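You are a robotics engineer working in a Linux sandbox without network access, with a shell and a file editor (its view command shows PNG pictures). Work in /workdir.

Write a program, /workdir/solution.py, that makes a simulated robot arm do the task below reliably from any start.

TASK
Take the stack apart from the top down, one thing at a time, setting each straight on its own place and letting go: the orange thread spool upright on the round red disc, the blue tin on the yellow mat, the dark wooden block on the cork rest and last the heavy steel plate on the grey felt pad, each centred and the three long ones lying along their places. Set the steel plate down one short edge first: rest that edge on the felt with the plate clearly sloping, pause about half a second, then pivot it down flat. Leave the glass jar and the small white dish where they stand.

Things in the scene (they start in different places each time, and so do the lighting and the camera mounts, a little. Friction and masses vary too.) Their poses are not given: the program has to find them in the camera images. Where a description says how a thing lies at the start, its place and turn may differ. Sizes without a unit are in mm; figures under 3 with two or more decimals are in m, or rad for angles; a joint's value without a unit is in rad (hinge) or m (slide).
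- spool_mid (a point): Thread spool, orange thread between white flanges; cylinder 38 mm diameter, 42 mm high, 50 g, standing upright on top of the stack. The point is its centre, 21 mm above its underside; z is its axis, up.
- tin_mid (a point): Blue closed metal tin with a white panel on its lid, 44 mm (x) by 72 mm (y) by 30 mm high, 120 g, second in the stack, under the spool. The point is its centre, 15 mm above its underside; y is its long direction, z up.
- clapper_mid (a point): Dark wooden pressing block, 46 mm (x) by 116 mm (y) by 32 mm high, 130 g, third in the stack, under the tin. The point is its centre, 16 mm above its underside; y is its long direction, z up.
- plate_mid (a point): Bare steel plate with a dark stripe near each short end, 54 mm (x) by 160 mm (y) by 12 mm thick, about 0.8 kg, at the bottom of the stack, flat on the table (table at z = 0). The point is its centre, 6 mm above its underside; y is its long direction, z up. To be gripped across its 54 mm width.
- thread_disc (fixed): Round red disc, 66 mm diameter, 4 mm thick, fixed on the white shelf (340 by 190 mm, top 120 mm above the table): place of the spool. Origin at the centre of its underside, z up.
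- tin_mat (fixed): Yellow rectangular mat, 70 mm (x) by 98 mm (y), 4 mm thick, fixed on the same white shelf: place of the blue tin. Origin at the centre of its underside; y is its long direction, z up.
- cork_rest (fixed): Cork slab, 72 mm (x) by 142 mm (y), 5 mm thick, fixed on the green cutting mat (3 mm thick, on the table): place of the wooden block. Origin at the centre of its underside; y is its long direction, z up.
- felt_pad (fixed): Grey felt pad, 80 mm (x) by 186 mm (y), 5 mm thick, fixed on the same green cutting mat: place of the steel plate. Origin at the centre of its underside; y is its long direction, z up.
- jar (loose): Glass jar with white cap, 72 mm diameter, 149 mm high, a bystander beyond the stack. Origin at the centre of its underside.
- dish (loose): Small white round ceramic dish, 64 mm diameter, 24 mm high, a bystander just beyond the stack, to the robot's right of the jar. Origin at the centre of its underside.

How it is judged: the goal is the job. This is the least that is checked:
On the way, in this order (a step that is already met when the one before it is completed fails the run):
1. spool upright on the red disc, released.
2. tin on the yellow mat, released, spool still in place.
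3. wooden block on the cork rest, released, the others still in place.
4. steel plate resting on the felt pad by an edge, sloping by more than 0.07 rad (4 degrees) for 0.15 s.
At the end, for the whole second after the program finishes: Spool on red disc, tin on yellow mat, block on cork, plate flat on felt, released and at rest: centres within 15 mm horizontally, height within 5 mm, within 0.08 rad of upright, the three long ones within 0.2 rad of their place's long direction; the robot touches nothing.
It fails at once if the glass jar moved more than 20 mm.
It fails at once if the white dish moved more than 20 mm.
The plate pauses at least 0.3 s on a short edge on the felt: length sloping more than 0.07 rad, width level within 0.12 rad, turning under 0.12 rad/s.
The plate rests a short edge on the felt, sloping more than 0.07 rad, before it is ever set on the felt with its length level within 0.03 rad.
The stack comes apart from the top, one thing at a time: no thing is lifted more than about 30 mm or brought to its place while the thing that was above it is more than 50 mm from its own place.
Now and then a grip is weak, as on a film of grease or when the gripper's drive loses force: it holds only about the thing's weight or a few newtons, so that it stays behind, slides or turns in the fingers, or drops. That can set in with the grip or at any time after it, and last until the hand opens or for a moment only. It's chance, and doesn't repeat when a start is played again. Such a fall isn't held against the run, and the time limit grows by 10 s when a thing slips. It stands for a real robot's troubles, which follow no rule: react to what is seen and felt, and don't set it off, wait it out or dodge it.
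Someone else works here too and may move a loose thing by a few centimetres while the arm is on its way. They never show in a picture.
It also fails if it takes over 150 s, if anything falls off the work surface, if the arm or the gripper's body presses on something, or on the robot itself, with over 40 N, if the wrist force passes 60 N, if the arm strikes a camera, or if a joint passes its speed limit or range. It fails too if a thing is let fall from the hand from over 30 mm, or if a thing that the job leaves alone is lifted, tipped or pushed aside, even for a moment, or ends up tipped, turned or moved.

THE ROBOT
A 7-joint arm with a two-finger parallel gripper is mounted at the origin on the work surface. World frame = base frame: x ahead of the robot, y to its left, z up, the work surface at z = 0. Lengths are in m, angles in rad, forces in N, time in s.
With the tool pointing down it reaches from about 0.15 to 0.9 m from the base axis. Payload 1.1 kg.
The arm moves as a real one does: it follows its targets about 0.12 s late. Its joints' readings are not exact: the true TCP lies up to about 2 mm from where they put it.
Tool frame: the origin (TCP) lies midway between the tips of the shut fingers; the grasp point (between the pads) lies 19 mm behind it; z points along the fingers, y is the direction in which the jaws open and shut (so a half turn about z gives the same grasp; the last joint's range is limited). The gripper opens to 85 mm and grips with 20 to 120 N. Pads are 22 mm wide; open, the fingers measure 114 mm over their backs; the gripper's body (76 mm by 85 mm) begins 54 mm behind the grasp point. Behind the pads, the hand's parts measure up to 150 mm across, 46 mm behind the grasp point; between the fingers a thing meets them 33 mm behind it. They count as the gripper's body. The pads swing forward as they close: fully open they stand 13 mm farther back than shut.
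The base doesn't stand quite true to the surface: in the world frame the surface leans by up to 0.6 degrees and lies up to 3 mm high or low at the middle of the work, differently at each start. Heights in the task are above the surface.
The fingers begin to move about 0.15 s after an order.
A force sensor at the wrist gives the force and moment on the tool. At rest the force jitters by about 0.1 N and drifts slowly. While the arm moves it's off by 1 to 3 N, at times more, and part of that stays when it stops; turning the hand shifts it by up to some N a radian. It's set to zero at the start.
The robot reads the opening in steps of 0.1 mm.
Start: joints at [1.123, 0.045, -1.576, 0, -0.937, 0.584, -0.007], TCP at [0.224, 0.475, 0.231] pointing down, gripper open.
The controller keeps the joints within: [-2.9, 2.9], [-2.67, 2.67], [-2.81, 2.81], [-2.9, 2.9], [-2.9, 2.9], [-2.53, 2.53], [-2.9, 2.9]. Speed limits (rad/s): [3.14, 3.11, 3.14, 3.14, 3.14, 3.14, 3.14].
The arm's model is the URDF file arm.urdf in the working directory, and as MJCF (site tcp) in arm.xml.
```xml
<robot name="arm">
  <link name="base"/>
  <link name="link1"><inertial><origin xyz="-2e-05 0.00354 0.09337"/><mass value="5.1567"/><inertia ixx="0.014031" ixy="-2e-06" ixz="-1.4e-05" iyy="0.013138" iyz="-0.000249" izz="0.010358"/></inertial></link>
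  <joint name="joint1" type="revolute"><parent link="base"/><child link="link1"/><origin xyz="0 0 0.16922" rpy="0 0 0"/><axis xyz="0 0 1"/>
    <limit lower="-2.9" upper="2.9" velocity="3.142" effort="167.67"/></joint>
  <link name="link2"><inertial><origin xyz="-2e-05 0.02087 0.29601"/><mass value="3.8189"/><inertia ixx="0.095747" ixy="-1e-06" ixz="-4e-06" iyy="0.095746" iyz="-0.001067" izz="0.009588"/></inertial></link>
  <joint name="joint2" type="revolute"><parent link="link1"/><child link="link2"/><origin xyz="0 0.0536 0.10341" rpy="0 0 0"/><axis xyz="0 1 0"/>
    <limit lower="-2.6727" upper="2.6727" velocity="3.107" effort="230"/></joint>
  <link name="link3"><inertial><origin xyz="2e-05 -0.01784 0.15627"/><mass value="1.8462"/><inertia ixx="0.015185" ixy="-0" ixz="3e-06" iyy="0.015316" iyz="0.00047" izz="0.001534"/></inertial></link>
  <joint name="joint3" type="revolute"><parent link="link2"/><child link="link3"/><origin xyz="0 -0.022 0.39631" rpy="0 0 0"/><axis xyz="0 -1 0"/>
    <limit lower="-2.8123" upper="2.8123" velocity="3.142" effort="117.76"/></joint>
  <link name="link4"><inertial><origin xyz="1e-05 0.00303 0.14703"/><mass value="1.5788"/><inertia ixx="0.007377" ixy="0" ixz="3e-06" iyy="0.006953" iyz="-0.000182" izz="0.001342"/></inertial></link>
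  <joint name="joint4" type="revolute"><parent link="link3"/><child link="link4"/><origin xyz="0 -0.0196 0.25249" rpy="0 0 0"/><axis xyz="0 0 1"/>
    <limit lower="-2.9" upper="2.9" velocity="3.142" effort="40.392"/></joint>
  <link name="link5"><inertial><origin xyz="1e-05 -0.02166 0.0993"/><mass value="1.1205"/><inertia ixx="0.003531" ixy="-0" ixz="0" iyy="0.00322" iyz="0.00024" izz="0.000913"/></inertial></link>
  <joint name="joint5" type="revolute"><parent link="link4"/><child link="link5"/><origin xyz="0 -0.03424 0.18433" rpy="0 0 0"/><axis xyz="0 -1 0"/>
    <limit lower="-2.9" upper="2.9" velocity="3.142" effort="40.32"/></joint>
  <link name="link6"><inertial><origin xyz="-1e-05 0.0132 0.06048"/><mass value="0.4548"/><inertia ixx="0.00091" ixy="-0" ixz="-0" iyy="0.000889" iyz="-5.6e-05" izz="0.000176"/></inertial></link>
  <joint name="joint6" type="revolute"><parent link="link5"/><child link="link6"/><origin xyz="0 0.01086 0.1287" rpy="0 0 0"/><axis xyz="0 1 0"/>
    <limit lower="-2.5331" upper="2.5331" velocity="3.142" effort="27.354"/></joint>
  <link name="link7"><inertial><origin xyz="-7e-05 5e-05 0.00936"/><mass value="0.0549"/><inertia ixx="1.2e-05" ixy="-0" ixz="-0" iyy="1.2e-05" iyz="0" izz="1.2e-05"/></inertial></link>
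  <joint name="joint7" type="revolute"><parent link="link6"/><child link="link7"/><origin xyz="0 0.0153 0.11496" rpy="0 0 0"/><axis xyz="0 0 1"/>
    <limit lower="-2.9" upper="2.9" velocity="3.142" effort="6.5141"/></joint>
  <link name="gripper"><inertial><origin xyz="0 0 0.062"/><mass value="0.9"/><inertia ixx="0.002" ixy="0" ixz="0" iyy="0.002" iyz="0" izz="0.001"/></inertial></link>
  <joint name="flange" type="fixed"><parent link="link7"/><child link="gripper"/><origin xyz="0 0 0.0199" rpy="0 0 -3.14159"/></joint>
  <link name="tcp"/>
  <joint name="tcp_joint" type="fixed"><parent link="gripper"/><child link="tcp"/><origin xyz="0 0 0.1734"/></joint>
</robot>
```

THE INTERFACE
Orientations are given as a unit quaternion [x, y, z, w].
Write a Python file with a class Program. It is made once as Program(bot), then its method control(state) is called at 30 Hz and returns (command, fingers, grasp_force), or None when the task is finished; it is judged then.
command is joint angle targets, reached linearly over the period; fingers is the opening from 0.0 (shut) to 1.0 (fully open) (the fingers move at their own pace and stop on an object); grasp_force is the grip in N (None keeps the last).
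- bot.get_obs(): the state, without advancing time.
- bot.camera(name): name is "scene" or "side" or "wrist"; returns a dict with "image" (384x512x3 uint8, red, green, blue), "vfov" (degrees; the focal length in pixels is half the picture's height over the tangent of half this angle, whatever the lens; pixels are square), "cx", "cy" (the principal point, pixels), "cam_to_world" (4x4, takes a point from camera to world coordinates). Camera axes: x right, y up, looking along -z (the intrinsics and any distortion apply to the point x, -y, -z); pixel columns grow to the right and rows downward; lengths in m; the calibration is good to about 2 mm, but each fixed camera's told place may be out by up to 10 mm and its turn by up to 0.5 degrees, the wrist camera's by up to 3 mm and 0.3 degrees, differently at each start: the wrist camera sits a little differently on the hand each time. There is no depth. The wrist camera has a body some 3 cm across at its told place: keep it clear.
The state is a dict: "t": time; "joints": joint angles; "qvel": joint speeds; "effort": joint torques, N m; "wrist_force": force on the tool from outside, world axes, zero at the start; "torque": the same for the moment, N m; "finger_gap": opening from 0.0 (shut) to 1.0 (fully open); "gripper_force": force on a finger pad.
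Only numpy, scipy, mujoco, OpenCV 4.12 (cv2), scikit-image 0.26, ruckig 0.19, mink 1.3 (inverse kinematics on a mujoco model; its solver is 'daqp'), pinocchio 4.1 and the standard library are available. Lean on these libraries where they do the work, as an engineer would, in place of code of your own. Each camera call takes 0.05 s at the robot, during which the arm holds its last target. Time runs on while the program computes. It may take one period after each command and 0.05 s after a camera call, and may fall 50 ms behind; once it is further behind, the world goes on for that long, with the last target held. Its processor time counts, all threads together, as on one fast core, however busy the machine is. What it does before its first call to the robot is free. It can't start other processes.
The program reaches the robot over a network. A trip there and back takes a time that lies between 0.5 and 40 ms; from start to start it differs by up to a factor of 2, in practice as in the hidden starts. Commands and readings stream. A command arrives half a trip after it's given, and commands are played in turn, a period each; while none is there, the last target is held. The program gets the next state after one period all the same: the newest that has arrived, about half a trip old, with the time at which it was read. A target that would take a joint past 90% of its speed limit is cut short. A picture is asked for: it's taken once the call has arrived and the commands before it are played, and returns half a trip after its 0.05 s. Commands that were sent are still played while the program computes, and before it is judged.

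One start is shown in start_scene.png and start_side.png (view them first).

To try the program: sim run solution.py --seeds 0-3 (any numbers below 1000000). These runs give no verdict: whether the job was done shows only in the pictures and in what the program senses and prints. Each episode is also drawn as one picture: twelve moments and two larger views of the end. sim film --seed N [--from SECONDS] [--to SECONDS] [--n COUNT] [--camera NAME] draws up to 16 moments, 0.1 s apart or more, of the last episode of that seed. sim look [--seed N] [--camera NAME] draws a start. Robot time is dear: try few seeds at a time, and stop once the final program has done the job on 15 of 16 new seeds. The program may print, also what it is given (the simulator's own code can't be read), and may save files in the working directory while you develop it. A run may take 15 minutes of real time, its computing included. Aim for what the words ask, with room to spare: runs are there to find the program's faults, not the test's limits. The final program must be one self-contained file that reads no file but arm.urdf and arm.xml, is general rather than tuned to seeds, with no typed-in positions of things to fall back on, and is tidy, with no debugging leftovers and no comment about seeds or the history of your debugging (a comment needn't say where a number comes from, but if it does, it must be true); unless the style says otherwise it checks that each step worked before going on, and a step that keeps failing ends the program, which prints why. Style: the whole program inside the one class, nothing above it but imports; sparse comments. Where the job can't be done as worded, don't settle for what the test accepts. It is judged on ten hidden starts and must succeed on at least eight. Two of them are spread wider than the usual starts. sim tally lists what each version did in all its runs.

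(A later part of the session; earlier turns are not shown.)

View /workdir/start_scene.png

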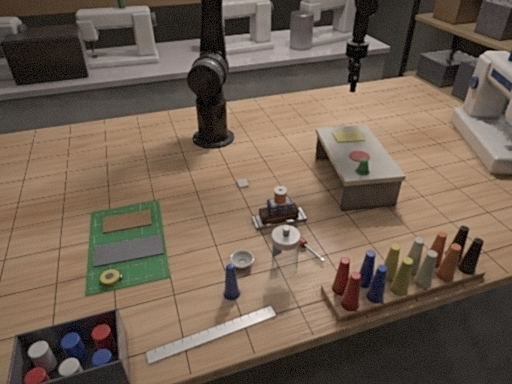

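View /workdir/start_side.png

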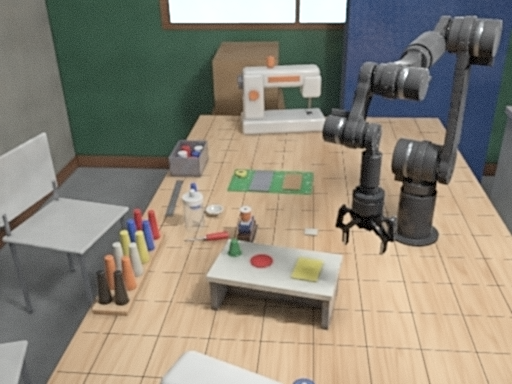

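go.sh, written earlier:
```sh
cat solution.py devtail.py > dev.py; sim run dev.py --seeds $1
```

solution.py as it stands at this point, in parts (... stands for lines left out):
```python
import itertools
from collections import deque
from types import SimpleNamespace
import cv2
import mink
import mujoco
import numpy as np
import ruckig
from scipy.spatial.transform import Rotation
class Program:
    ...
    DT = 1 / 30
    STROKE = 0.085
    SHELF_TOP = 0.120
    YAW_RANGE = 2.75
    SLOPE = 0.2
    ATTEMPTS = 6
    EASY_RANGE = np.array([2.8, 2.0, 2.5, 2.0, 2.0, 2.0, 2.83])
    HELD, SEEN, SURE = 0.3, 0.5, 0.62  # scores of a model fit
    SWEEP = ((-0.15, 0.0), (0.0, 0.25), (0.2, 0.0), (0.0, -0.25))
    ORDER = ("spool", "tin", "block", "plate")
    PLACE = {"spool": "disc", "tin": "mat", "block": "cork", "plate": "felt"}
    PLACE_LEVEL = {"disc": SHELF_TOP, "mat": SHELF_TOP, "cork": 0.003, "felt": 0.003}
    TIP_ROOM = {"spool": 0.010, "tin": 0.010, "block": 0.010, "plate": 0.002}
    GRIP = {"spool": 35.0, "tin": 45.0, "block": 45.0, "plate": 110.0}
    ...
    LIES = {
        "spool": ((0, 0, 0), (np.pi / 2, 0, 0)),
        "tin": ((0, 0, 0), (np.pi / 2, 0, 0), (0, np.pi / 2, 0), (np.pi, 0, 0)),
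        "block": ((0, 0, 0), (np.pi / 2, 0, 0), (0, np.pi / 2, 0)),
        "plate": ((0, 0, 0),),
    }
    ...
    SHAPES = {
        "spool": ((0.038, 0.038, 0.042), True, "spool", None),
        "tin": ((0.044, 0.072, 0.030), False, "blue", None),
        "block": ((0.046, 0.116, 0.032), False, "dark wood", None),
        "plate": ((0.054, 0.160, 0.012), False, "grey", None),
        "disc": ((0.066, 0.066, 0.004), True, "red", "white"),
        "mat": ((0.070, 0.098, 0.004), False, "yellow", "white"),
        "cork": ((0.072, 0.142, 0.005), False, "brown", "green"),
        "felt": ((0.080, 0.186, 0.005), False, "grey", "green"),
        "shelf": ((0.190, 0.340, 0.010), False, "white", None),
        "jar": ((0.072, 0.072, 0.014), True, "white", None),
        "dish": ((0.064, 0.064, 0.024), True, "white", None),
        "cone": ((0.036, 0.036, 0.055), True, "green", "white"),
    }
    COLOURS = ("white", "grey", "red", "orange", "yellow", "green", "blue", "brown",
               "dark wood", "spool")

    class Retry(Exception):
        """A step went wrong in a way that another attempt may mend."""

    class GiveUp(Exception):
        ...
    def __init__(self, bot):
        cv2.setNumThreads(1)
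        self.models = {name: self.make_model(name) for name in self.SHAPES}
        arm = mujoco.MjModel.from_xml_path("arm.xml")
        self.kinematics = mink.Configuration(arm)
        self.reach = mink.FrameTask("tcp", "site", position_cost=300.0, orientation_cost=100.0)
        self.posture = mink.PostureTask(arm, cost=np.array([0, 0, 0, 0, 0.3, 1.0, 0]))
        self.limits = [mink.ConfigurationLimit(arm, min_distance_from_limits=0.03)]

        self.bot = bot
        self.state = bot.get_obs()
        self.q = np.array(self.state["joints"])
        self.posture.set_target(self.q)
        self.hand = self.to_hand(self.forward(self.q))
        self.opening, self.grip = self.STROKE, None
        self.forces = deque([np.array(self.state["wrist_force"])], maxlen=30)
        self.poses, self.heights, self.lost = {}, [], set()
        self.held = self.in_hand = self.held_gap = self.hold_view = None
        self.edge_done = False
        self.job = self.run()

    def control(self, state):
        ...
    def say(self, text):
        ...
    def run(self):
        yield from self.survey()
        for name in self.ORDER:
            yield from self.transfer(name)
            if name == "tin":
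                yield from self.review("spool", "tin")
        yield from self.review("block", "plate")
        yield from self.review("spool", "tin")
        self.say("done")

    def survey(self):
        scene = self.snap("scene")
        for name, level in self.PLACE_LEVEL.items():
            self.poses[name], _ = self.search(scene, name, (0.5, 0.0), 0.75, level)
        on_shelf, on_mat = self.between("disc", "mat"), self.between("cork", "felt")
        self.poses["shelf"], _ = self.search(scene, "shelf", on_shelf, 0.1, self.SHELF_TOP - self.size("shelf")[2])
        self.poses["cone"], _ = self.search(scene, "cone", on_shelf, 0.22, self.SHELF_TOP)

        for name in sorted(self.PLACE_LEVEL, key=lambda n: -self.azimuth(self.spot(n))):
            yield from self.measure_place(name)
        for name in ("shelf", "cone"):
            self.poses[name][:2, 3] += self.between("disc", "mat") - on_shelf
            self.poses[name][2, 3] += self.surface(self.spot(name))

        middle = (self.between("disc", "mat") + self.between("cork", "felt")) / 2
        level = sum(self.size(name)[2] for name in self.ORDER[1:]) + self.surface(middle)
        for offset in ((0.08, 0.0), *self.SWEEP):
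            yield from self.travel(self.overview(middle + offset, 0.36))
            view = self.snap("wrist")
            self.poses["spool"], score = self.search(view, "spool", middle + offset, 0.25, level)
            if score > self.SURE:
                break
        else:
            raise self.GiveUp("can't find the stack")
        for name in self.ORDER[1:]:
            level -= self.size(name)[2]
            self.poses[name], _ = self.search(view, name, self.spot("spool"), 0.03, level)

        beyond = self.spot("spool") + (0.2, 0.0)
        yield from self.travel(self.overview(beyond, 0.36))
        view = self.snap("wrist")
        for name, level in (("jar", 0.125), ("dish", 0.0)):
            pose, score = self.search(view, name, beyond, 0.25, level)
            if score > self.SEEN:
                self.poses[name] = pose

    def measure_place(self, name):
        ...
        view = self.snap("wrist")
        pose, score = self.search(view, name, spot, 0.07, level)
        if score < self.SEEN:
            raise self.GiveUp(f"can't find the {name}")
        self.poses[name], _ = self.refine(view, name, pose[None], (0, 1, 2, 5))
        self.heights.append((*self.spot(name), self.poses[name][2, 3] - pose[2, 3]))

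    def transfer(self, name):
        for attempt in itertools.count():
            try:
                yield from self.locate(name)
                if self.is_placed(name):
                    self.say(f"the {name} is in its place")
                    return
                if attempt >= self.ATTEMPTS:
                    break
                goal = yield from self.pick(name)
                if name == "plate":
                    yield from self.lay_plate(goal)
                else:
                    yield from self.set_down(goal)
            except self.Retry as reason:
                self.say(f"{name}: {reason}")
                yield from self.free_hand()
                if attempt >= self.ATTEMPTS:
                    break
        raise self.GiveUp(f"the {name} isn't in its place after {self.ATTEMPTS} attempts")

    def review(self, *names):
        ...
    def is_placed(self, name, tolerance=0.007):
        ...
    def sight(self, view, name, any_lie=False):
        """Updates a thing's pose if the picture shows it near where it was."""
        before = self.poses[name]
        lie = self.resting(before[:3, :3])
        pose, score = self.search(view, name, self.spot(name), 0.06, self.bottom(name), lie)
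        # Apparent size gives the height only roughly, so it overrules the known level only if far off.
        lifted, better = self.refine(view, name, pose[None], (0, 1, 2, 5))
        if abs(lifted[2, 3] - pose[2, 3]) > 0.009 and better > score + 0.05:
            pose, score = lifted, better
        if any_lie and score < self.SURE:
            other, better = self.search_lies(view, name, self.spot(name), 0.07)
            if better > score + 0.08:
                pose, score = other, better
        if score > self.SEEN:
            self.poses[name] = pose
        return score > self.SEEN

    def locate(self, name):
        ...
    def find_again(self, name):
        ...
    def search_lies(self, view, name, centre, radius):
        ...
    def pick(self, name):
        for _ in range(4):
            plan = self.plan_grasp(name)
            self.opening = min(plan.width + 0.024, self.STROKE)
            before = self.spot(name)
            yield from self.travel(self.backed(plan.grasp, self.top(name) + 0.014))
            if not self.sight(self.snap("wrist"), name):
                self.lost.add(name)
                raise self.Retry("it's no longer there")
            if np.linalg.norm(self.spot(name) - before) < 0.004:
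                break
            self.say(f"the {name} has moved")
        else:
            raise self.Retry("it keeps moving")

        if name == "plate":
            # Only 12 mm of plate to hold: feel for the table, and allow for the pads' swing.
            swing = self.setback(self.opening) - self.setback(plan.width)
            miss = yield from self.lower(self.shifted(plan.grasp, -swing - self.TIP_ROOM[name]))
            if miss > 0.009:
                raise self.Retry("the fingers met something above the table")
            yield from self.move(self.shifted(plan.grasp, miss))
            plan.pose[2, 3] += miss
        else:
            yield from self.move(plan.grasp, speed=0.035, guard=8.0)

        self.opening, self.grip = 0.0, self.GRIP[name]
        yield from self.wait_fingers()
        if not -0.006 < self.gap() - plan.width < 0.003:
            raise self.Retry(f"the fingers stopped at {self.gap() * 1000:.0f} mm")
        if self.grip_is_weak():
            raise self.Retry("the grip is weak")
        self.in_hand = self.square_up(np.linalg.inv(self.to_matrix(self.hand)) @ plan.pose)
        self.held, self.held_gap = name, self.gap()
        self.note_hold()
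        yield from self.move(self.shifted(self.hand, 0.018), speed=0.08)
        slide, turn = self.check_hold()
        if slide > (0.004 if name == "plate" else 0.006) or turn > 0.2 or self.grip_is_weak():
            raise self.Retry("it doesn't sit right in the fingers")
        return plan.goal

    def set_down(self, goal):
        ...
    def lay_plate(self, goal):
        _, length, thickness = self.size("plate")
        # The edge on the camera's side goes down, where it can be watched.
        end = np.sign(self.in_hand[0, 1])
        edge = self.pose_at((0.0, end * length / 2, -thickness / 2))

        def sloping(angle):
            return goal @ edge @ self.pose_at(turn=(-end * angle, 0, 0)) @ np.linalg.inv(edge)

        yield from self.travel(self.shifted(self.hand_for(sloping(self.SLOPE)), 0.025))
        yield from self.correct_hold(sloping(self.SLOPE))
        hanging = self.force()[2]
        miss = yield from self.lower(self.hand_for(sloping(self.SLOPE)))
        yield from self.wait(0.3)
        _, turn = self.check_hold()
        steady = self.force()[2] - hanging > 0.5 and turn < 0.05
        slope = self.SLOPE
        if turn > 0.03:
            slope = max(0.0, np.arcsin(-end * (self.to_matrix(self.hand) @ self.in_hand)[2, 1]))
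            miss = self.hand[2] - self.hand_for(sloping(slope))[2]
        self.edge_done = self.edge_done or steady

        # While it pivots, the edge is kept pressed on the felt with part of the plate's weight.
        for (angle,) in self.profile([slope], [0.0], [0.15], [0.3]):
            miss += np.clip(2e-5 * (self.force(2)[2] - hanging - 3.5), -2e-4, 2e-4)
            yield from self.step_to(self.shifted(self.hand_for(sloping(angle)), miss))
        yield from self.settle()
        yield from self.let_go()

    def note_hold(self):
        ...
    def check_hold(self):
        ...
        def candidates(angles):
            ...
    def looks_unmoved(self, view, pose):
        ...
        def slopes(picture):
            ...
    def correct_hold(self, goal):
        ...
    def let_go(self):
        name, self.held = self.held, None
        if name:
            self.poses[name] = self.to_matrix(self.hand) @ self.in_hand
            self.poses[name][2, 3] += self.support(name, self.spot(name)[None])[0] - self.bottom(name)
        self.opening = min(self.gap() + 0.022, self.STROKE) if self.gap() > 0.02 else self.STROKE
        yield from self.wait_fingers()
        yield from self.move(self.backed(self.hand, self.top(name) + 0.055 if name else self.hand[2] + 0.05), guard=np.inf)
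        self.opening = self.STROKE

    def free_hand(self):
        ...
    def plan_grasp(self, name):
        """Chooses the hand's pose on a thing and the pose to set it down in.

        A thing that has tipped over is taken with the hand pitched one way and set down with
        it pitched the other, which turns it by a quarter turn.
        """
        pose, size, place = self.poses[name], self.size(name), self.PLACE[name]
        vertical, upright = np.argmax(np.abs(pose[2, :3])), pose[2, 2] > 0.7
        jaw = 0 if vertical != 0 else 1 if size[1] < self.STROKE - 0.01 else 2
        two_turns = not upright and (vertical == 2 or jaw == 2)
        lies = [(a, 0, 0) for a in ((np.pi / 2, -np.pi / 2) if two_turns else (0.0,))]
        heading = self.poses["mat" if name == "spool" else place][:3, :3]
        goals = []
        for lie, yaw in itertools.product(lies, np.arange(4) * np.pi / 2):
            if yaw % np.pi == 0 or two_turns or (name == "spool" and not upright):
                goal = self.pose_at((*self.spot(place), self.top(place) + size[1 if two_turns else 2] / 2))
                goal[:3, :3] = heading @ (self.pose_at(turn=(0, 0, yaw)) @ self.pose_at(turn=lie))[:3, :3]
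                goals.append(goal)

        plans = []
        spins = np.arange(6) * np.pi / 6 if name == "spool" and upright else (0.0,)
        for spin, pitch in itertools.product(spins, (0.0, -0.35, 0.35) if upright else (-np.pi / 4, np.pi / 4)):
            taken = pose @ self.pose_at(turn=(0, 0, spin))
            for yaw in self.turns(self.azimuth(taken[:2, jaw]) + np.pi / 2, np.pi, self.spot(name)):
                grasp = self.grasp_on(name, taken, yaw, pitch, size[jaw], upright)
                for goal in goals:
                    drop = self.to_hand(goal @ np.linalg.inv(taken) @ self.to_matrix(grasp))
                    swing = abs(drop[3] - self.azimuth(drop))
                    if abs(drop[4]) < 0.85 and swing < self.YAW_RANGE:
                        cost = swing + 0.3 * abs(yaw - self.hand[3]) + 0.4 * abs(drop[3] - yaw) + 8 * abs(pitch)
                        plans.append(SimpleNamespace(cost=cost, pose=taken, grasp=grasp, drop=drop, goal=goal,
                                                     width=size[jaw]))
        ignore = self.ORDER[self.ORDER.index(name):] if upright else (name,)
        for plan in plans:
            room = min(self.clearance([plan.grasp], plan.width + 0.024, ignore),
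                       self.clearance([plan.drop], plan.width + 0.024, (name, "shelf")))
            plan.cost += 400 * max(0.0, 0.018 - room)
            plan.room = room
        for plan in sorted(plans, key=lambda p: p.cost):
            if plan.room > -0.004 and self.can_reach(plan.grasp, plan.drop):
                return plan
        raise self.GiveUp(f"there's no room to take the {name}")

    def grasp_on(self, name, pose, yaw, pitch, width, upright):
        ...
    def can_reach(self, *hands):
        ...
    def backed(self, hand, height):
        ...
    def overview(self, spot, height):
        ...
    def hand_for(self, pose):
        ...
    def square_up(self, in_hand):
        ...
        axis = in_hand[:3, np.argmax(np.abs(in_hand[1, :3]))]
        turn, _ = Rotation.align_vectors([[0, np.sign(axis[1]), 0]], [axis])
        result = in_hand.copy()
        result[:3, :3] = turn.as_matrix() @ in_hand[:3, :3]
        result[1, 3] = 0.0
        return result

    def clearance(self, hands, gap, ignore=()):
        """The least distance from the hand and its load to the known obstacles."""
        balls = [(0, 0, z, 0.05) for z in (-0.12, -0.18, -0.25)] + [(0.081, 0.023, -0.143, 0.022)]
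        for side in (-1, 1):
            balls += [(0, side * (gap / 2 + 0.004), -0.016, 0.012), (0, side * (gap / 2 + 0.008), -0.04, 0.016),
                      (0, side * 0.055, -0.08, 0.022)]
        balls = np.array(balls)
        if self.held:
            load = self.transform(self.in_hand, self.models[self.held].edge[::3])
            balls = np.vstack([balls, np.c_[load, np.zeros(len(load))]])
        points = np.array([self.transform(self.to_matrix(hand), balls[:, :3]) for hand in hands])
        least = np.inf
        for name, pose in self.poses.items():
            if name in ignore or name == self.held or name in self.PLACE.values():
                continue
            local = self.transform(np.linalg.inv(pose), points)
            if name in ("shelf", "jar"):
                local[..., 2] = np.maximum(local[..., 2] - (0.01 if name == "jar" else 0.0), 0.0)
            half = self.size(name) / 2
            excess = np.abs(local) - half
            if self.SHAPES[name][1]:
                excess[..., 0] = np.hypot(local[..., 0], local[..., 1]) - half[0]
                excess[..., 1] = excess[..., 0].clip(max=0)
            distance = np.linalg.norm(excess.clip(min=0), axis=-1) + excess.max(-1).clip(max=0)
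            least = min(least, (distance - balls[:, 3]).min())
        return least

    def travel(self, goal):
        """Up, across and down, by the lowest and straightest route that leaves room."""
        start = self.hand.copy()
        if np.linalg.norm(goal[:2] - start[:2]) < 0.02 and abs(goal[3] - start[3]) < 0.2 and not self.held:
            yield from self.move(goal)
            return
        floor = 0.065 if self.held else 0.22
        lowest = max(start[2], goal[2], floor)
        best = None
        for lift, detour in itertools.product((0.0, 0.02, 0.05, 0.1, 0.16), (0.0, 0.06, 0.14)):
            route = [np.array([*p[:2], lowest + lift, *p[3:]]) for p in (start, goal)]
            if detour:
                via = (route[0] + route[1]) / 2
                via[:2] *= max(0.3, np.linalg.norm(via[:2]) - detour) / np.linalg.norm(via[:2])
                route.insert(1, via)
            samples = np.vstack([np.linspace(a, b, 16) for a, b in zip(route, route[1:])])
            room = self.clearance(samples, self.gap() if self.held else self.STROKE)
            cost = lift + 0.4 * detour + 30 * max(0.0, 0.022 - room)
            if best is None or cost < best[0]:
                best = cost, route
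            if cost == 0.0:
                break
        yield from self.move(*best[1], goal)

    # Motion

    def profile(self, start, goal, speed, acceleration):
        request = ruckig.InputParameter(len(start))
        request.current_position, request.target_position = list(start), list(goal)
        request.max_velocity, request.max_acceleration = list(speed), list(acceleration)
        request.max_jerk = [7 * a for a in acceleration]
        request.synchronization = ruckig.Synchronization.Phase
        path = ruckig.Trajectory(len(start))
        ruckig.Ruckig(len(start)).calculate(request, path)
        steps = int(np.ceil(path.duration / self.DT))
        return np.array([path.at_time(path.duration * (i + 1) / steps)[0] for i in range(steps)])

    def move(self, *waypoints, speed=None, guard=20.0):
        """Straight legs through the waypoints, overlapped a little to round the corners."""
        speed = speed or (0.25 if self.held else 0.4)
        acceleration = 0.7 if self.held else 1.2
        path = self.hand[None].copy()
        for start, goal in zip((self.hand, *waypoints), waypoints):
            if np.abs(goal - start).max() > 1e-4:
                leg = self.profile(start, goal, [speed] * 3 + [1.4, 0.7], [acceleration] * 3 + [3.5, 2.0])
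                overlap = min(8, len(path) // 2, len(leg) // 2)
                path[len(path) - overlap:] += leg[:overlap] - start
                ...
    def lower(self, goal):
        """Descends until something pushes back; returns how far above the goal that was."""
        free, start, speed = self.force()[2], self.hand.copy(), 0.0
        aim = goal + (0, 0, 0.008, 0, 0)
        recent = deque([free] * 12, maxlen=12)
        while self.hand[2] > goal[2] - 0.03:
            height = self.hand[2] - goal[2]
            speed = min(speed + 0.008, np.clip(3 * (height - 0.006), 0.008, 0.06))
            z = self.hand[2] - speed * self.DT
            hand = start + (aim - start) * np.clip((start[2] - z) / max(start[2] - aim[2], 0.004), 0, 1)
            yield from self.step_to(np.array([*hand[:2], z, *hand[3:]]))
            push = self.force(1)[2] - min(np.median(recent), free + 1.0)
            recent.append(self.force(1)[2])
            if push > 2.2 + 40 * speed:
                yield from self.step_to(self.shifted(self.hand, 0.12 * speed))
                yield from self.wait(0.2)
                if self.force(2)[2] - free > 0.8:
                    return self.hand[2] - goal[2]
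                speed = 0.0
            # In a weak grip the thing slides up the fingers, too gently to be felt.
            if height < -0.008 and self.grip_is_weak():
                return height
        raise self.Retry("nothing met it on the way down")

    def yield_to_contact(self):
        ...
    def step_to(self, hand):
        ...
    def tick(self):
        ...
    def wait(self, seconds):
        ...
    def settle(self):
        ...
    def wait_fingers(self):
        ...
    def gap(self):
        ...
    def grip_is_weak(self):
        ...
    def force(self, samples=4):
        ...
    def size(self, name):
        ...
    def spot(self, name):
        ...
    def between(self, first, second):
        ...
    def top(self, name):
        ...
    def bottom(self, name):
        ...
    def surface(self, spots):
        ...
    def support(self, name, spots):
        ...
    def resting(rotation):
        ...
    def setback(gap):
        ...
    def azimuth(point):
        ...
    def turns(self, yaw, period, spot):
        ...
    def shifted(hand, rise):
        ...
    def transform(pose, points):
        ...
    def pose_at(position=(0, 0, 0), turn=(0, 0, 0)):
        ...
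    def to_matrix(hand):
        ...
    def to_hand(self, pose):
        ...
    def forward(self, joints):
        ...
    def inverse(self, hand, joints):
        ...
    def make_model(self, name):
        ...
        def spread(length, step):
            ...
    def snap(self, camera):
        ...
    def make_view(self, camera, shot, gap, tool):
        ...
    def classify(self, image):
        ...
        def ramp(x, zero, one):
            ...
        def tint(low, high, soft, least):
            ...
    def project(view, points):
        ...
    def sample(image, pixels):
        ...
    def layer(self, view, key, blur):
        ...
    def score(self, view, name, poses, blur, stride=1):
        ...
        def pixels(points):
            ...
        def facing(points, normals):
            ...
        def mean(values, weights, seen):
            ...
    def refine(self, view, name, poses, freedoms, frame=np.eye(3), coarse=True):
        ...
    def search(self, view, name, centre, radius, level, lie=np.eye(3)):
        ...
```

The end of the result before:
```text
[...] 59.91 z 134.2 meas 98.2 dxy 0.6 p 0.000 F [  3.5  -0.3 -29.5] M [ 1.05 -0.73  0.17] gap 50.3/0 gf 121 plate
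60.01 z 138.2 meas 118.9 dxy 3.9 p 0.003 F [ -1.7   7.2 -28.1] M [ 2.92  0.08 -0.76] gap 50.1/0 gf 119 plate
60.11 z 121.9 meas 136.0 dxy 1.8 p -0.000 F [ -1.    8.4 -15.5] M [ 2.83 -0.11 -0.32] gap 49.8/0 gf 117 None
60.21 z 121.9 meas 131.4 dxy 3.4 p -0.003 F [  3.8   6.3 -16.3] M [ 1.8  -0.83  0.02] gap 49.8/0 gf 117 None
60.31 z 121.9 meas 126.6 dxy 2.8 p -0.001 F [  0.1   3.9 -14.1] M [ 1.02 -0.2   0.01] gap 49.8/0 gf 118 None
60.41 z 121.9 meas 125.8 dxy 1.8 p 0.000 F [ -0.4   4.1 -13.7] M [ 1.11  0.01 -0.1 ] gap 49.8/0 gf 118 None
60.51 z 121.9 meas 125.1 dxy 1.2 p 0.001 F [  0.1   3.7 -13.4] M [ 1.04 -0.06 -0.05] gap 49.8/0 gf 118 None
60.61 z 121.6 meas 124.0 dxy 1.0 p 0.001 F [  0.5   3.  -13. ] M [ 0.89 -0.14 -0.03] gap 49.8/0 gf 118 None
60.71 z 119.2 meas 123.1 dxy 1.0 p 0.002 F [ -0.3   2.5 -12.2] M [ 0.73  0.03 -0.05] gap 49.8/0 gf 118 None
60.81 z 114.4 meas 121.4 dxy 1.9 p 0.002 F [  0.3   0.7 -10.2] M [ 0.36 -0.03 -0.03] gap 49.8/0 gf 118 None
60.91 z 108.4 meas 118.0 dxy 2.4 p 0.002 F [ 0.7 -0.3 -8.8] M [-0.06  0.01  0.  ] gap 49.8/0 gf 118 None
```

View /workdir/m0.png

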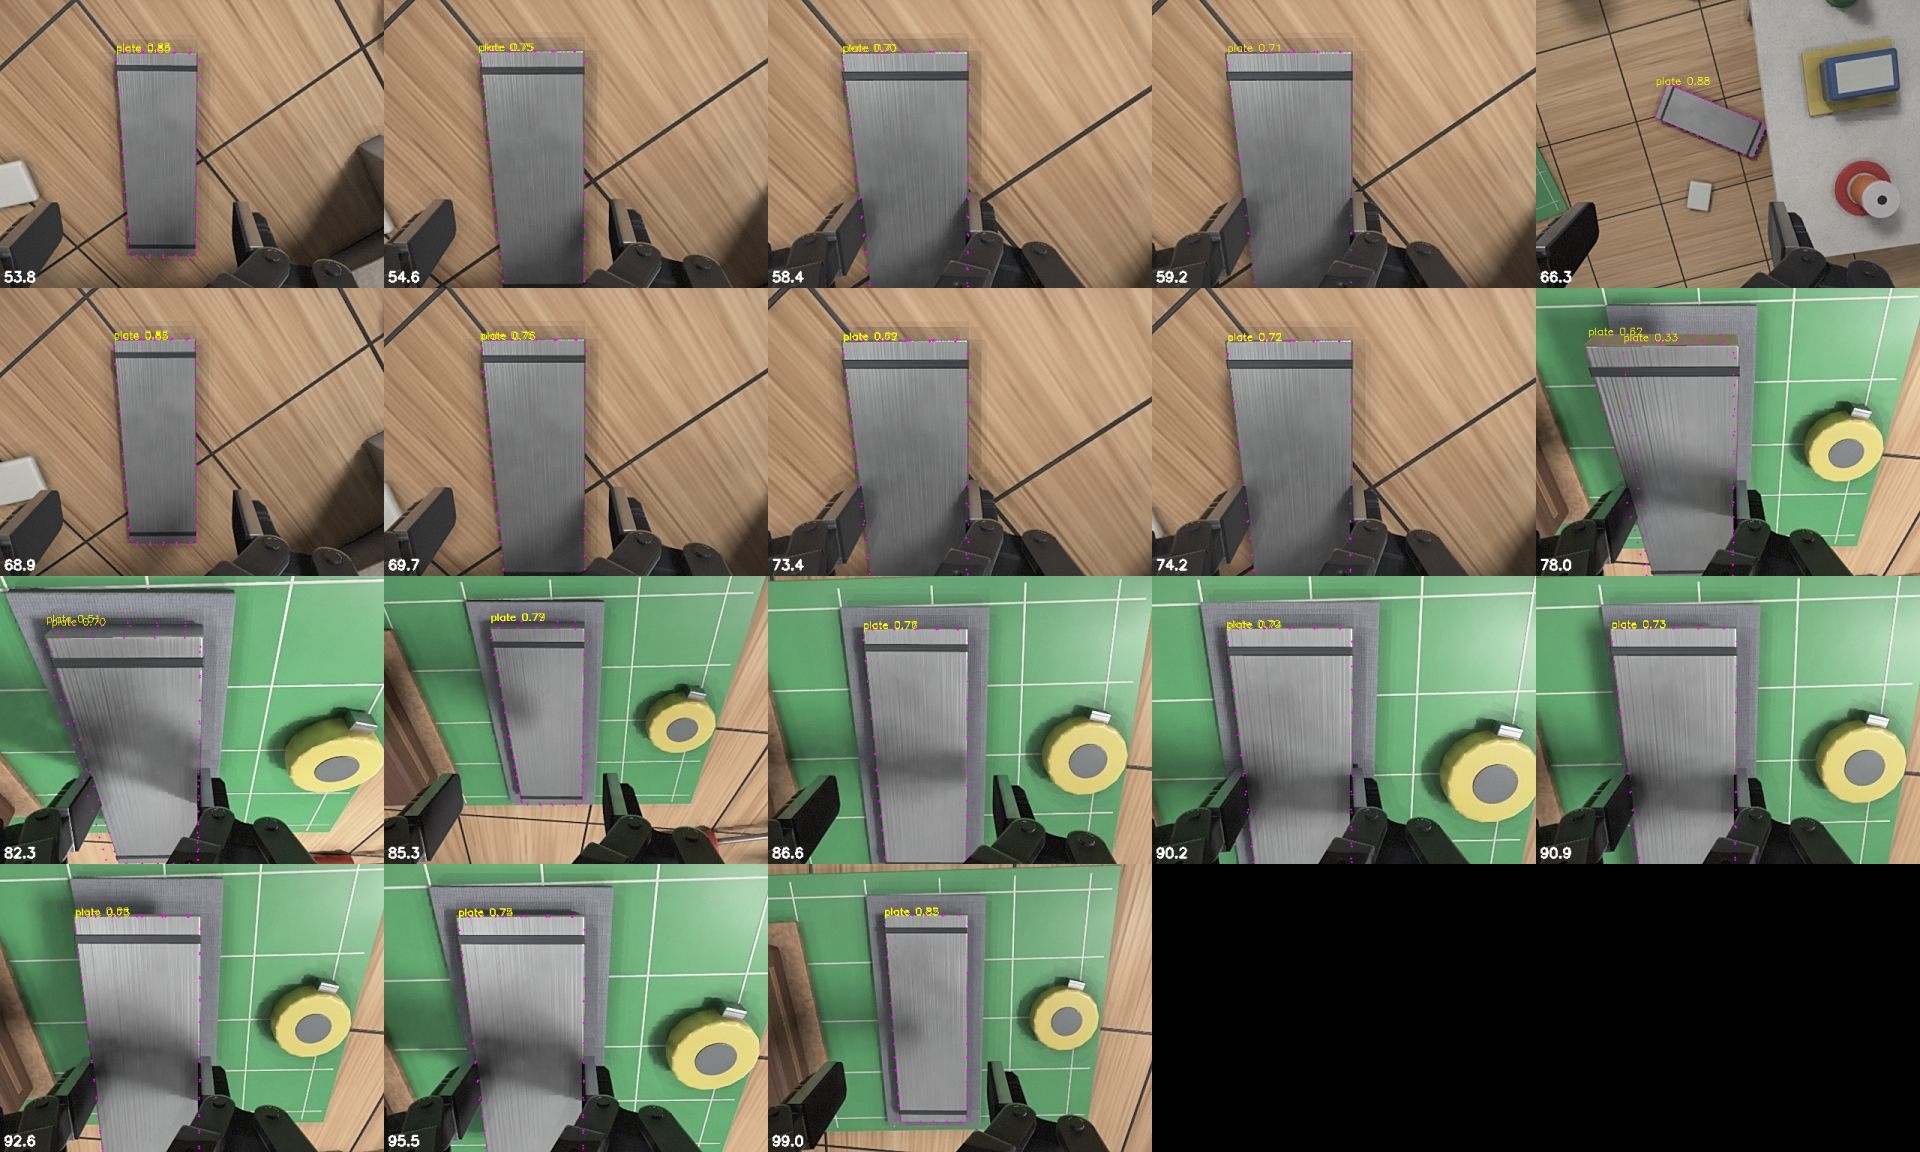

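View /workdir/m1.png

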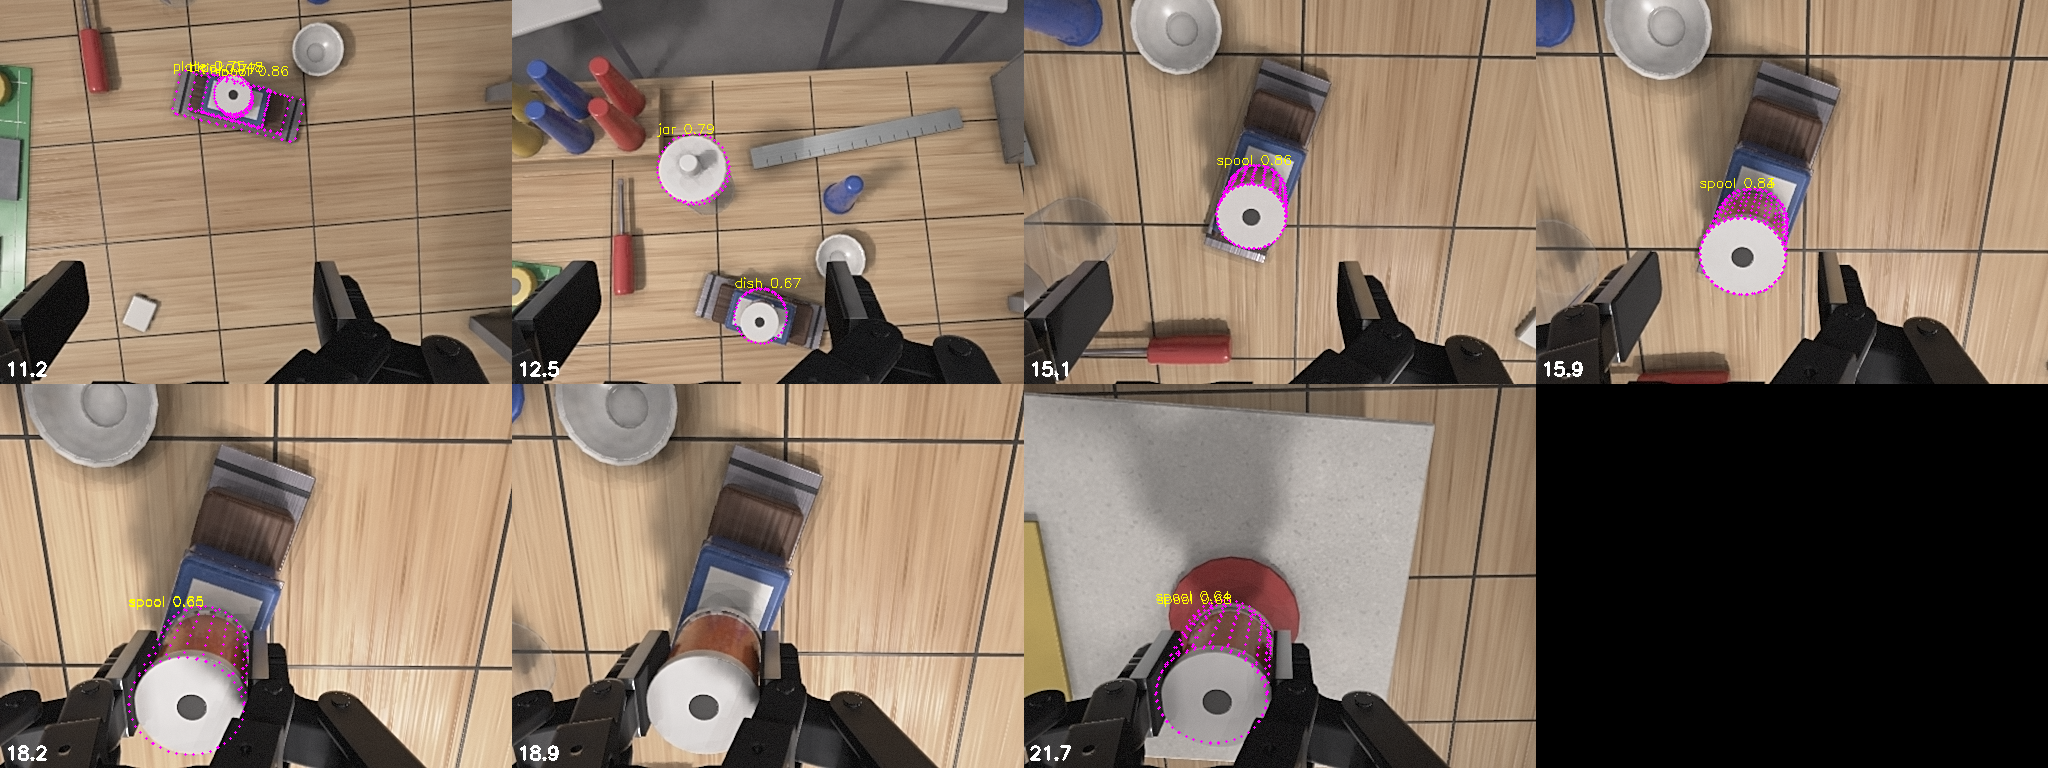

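```bash
cd /workdir; python - <<'E'
s=open('solution.py').read()
def rep(a,b):
    global s
    assert s.count(a)==1,(a,s.count(a)); s=s.replace(a,b)
a=s.index("    def survey"); b=s.index("    def transfer")
s=s[:a]+'''    def find_places(self):
        """Roughly from the scene camera, then closely from the wrist."""
        scene = self.snap("scene")
        for name, level in self.PLACE_LEVEL.items():
            self.poses[name], _ = self.search(scene, name, (0.5, 0.0), 0.75, level)
        on_shelf = self.between("disc", "mat")
        self.poses["shelf"], _ = self.search(scene, "shelf", on_shelf, 0.1, self.SHELF_TOP - self.size("shelf")[2])
        self.poses["cone"], _ = self.search(scene, "cone", on_shelf, 0.22, self.SHELF_TOP)

        views = {}
        for name in sorted(self.PLACE_LEVEL, key=lambda n: -self.azimuth(self.spot(n))):
            spot, level = self.spot(name), self.PLACE_LEVEL[name]
            # Seen with the hand turned as it will be for placing, the camera's offset cancels.
            along = self.poses["mat" if name == "disc" else name][:2, 1]
            yaw = min(self.turns(self.azimuth(along), np.pi, spot), key=lambda a: abs(a - self.azimuth(spot)))
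            yield from self.travel(np.array([*spot, level + 0.13, yaw, 0.0]))
            views[name] = self.snap("wrist")
            self.poses[name], score = self.search(views[name], name, spot, 0.07, level)
            if score < self.SEEN:
                raise self.GiveUp(f"can't find the {name}")
            free, _ = self.refine(views[name], name, self.poses[name][None], (0, 1, 2, 5))
            self.heights.append((*spot, free[2, 3] - self.poses[name][2, 3]))

        for name in ("shelf", "cone"):
            self.poses[name][:2, 3] += self.between("disc", "mat") - on_shelf
        for name, pose in self.poses.items():
            pose[2, 3] += self.surface(self.spot(name))
        for name, view in (*views.items(), ("shelf", views["disc"]), ("shelf", views["mat"])):
            self.poses[name], _ = self.refine(view, name, self.poses[name][None], (0, 1, 5))

    def find_stack(self):
        middle = (self.between("disc", "mat") + self.between("cork", "felt")) / 2
        level = sum(self.size(name)[2] for name in self.ORDER[1:]) + self.surface(middle)
        for offset in ((0.0, 0.0), *self.SWEEP):
            centre = middle + offset + (0.08, 0.0)
            yield from self.travel(self.overview(centre, 0.36))
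            view = self.snap("wrist")
            self.poses["spool"], score = self.search(view, "spool", centre, 0.25, level)
            if score > self.SURE:
                break
        else:
            raise self.GiveUp("can't find the stack")
        for name in self.ORDER[1:]:
            level -= self.size(name)[2]
            self.poses[name], _ = self.search(view, name, self.spot("spool"), 0.03, level)

        beyond = self.spot("spool") + (0.2, 0.0)
        yield from self.travel(self.overview(beyond, 0.36))
        views = view, self.snap("wrist")
        for name, level in (("jar", 0.125), ("dish", 0.0)):
            finds = [self.search(view, name, beyond + (0.04, 0.0), 0.22, level) for view in views]
            for pose, score in sorted(finds, key=lambda fit: fit[1]):
                if score > self.SURE and np.linalg.norm(pose[:2, 3] - self.spot("spool")) > 0.055:
                    self.poses[name] = pose

'''+s[b:]
rep("        yield from self.survey()\n","        yield from self.find_places()\n        yield from self.find_stack()\n")
rep('''        lifted, better = self.refine(view, name, pose[None], (0, 1, 2, 5))
        if abs(lifted[2, 3] - pose[2, 3]) > 0.009 and better > score + 0.05:
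            pose, score = lifted, better
''','''        if any_lie:
            lifted, better = self.refine(view, name, pose[None], (0, 1, 2, 5))
            if abs(lifted[2, 3] - pose[2, 3]) > 0.009 and better > score + 0.05:
                pose, score = lifted, better
''')
a=s.index("    def clearance"); b=s.index("    # Motion")
s=s[:a]+'''    def clearance(self, hands, gap, ignore=()):
        """The least distance from the hand and its load to the known obstacles."""
        balls = [(0, 0, z, 0.047) for z in (-0.115, -0.15, -0.19, -0.24)] + [(0.081, 0.023, -0.143, 0.022)]
        for side in (-1, 1):
            balls += [(0, side * (gap / 2 + 0.004), -0.016, 0.012), (0, side * (gap / 2 + 0.008), -0.04, 0.016),
                      (0, side * 0.055, -0.068, 0.02), (0, side * 0.048, -0.095, 0.02)]
        balls = np.array(balls)
        if self.held:
            load = self.transform(self.in_hand, self.models[self.held].edge[::3])
            balls = np.vstack([balls, np.c_[load, np.zeros(len(load))]])
        hands = np.array(hands)
        turns = Rotation.from_euler("ZYX", np.c_[hands[:, 3:], np.full(len(hands), np.pi)]).as_matrix()
        points = balls[:, :3] @ turns.transpose(0, 2, 1) + hands[:, None, :3]

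        least = np.inf
        for name, pose in self.poses.items():
            if name in ignore or name == self.held or name in self.PLACE_LEVEL:
                continue
            for centre, size in self.SOLIDS.get(name, [((0, 0, 0), self.size(name))]):
                local = (points - pose[:3, 3]) @ pose[:3, :3] - centre
                excess = np.abs(local) - np.array(size) / 2
                if self.SHAPES[name][1]:
                    excess = np.dstack([np.hypot(local[..., 0], local[..., 1]) - size[0] / 2, excess[..., 2]])
                distance = np.linalg.norm(excess.clip(min=0), axis=-1) + excess.max(-1).clip(max=0)
                least = min(least, (distance - balls[:, 3]).min())
        return least

    def crowding(self, route, margin):
        """A cost for passing closer than a margin to anything."""
        samples = np.vstack([np.linspace(a, b, 2 + int(np.abs((b - a) * (1, 1, 1, 0.1, 0.1)).max() / 0.015))
                             for a, b in zip(route, route[1:])])
        return 30 * max(0.0, margin - self.clearance(samples, self.gap() if self.held else self.opening))

    def way_up(self, hand, height):
        """Waypoints from a pose to a height, stepping aside first if something overhangs."""
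        low = min(height, max(hand[2], 0.055))
        best = None
        for distance, heading in [(0.0, 0.0), *itertools.product((0.02, 0.04, 0.07), np.arange(8) * np.pi / 4)]:
            if best and best[0] <= distance:
                break
            aside = hand[:2] + distance * np.array([np.cos(heading), np.sin(heading)])
            route = [np.array([*spot, z, *hand[3:]]) for spot, z in ((hand[:2], low), (aside, low), (aside, height))]
            cost = distance + self.crowding(route[1:], 0.012) + self.crowding(route[:2], 0.0)
            if best is None or cost < best[0]:
                best = cost, route if distance else route[2:]
        return best[1]

    def travel(self, goal):
        """Up, across and down, by the lowest and straightest route that leaves room."""
        if np.linalg.norm(goal[:2] - self.hand[:2]) < 0.02 and abs(goal[3] - self.hand[3]) < 0.2:
            yield from self.move(goal)
            return
        lowest = max(self.hand[2], goal[2], 0.065 if self.held else 0.21)
        best = None
        for lift in (0.0, 0.02, 0.045, 0.08, 0.12, 0.17):
            if best and best[0] <= lift:
                break
            up, down = self.way_up(self.hand, lowest + lift), self.way_up(goal, lowest + lift)[::-1]
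            # Detours bend towards the robot, where the table is free.
            for detour in (0.0, 0.06, 0.14):
                via = (up[-1] + down[0]) / 2
                via[:2] *= max(0.3, np.linalg.norm(via[:2]) - detour) / np.linalg.norm(via[:2])
                across = [up[-1], via, down[0]] if detour else [up[-1], down[0]]
                cost = lift + 0.4 * detour + self.crowding(across, 0.016)
                if best is None or cost < best[0]:
                    best = cost, up[:-1] + across + down[1:]
        yield from self.move(*best[1], goal)

'''+s[b:]
rep('''    COLOURS = (''','''    # Obstacles larger than the part that is seen: (centre, size) in that part's frame
    SOLIDS = {
        "shelf": [((0, 0, -0.004), (0.19, 0.34, 0.018)), ((0, 0.155, -0.055), (0.19, 0.03, 0.12)),
                  ((0, -0.155, -0.055), (0.19, 0.03, 0.12))],
        "jar": [((0, 0, -0.055), (0.072, 0.072, 0.154))],
        "cone": [((0, 0, 0.004), (0.044, 0.044, 0.064))],
    }
    COLOURS = (''')
rep("plan.room > -0.004","plan.room > -0.01")
rep('''self.clearance([plan.grasp], plan.width + 0.024, ignore)''','''self.clearance([plan.grasp, self.shifted(plan.grasp, 0.03), self.shifted(plan.grasp, 0.06)],
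                                      plan.width + 0.024, ignore)''')
rep('''        free, start, speed = self.force()[2], self.hand.copy(), 0.0
''','''        free, start, speed = self.force()[2], self.hand.copy(), 0.0
        if free < self.hanging - 2.5:  # still caught on something above
            free = self.hanging
''')
rep("if self.force(2)[2] - free > 0.8:","if self.force(2)[2] - free > (0.8 if height < 0.012 else 3.0):")
rep('''        hanging = self.force()[2]
''','''        hanging = self.hanging = self.force()[2]
''')
rep('''        slide, turn = self.check_hold()
''','''        self.hanging = self.force()[2]
        slide, turn = self.check_hold()
''')
rep('''        self.opening = min(self.gap() + 0.022''','''        self.hanging = -np.inf
        self.opening = min(self.gap() + 0.022''')
rep("        self.edge_done = False\n","        self.hanging = -np.inf  # upward wrist force while the load hangs free\n        self.edge_done = False\n")
open('solution.py','w').write(s)
E
sh go.sh 5,7,9,10
```

```text
seed 5: ran (76.98 s, 0.74 s of it while the program computed)
  peaks (forces smoothed over 0.04 s; joint_speed as a share of its limit): {'wrist_N': 12.57, 'joint_speed': 0.45}
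  printed:
    tag 21391
    [ 25.4 s] the spool is in its place
    [ 37.8 s] the tin is in its place
    [ 52.7 s] the block is in its place
    [ 66.5 s] hold plate (0.89, 0) slid 2.7 turn 0.00
    [ 70.2 s] the plate is in its place
    [ 75.5 s] done
seed 7: ran (74.29 s, 0.78 s of it while the program computed)
  peaks (forces smoothed over 0.04 s; joint_speed as a share of its limit): {'wrist_N': 19.04, 'joint_speed': 0.59}
  printed:
    tag 2541
    [ 24.6 s] the spool is in its place
    [ 35.6 s] the tin is in its place
    [ 49.9 s] the block is in its place
    [ 67.5 s] the plate is in its place
    [ 72.8 s] done
seed 9: ran (25.91 s, 0.66 s of it while the program computed)
  peaks (forces smoothed over 0.04 s; joint_speed as a share of its limit): {'wrist_N': 8.8, 'joint_speed': 0.55}
  printed:
    tag 23366
    [ 24.6 s] the spool is in its place
    [ 24.6 s] giving up: there's no room to take the tin
seed 10: ran (74.68 s, 0.92 s of it while the program computed)
  peaks (forces smoothed over 0.04 s; joint_speed as a share of its limit): {'wrist_N': 11.46, 'joint_speed': 0.51}
  printed:
    tag 21520
    [ 21.1 s] hold spool (0.54, 7) slid 3.7 turn 0.00
    [ 24.3 s] the spool is in its place
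    [ 35.6 s] the tin is in its place
    [ 50.7 s] the block is in its place
    [ 67.8 s] the plate is in its place
    [ 73.2 s] done
seed 5 drawn, picture: /workdir/pics/film_24_5.png
seed 7 drawn, picture: /workdir/pics/film_24_7.png
seed 9 drawn, picture: /workdir/pics/film_24_9.png
seed 10 drawn, picture: /workdir/pics/film_24_10.png
4 run
```

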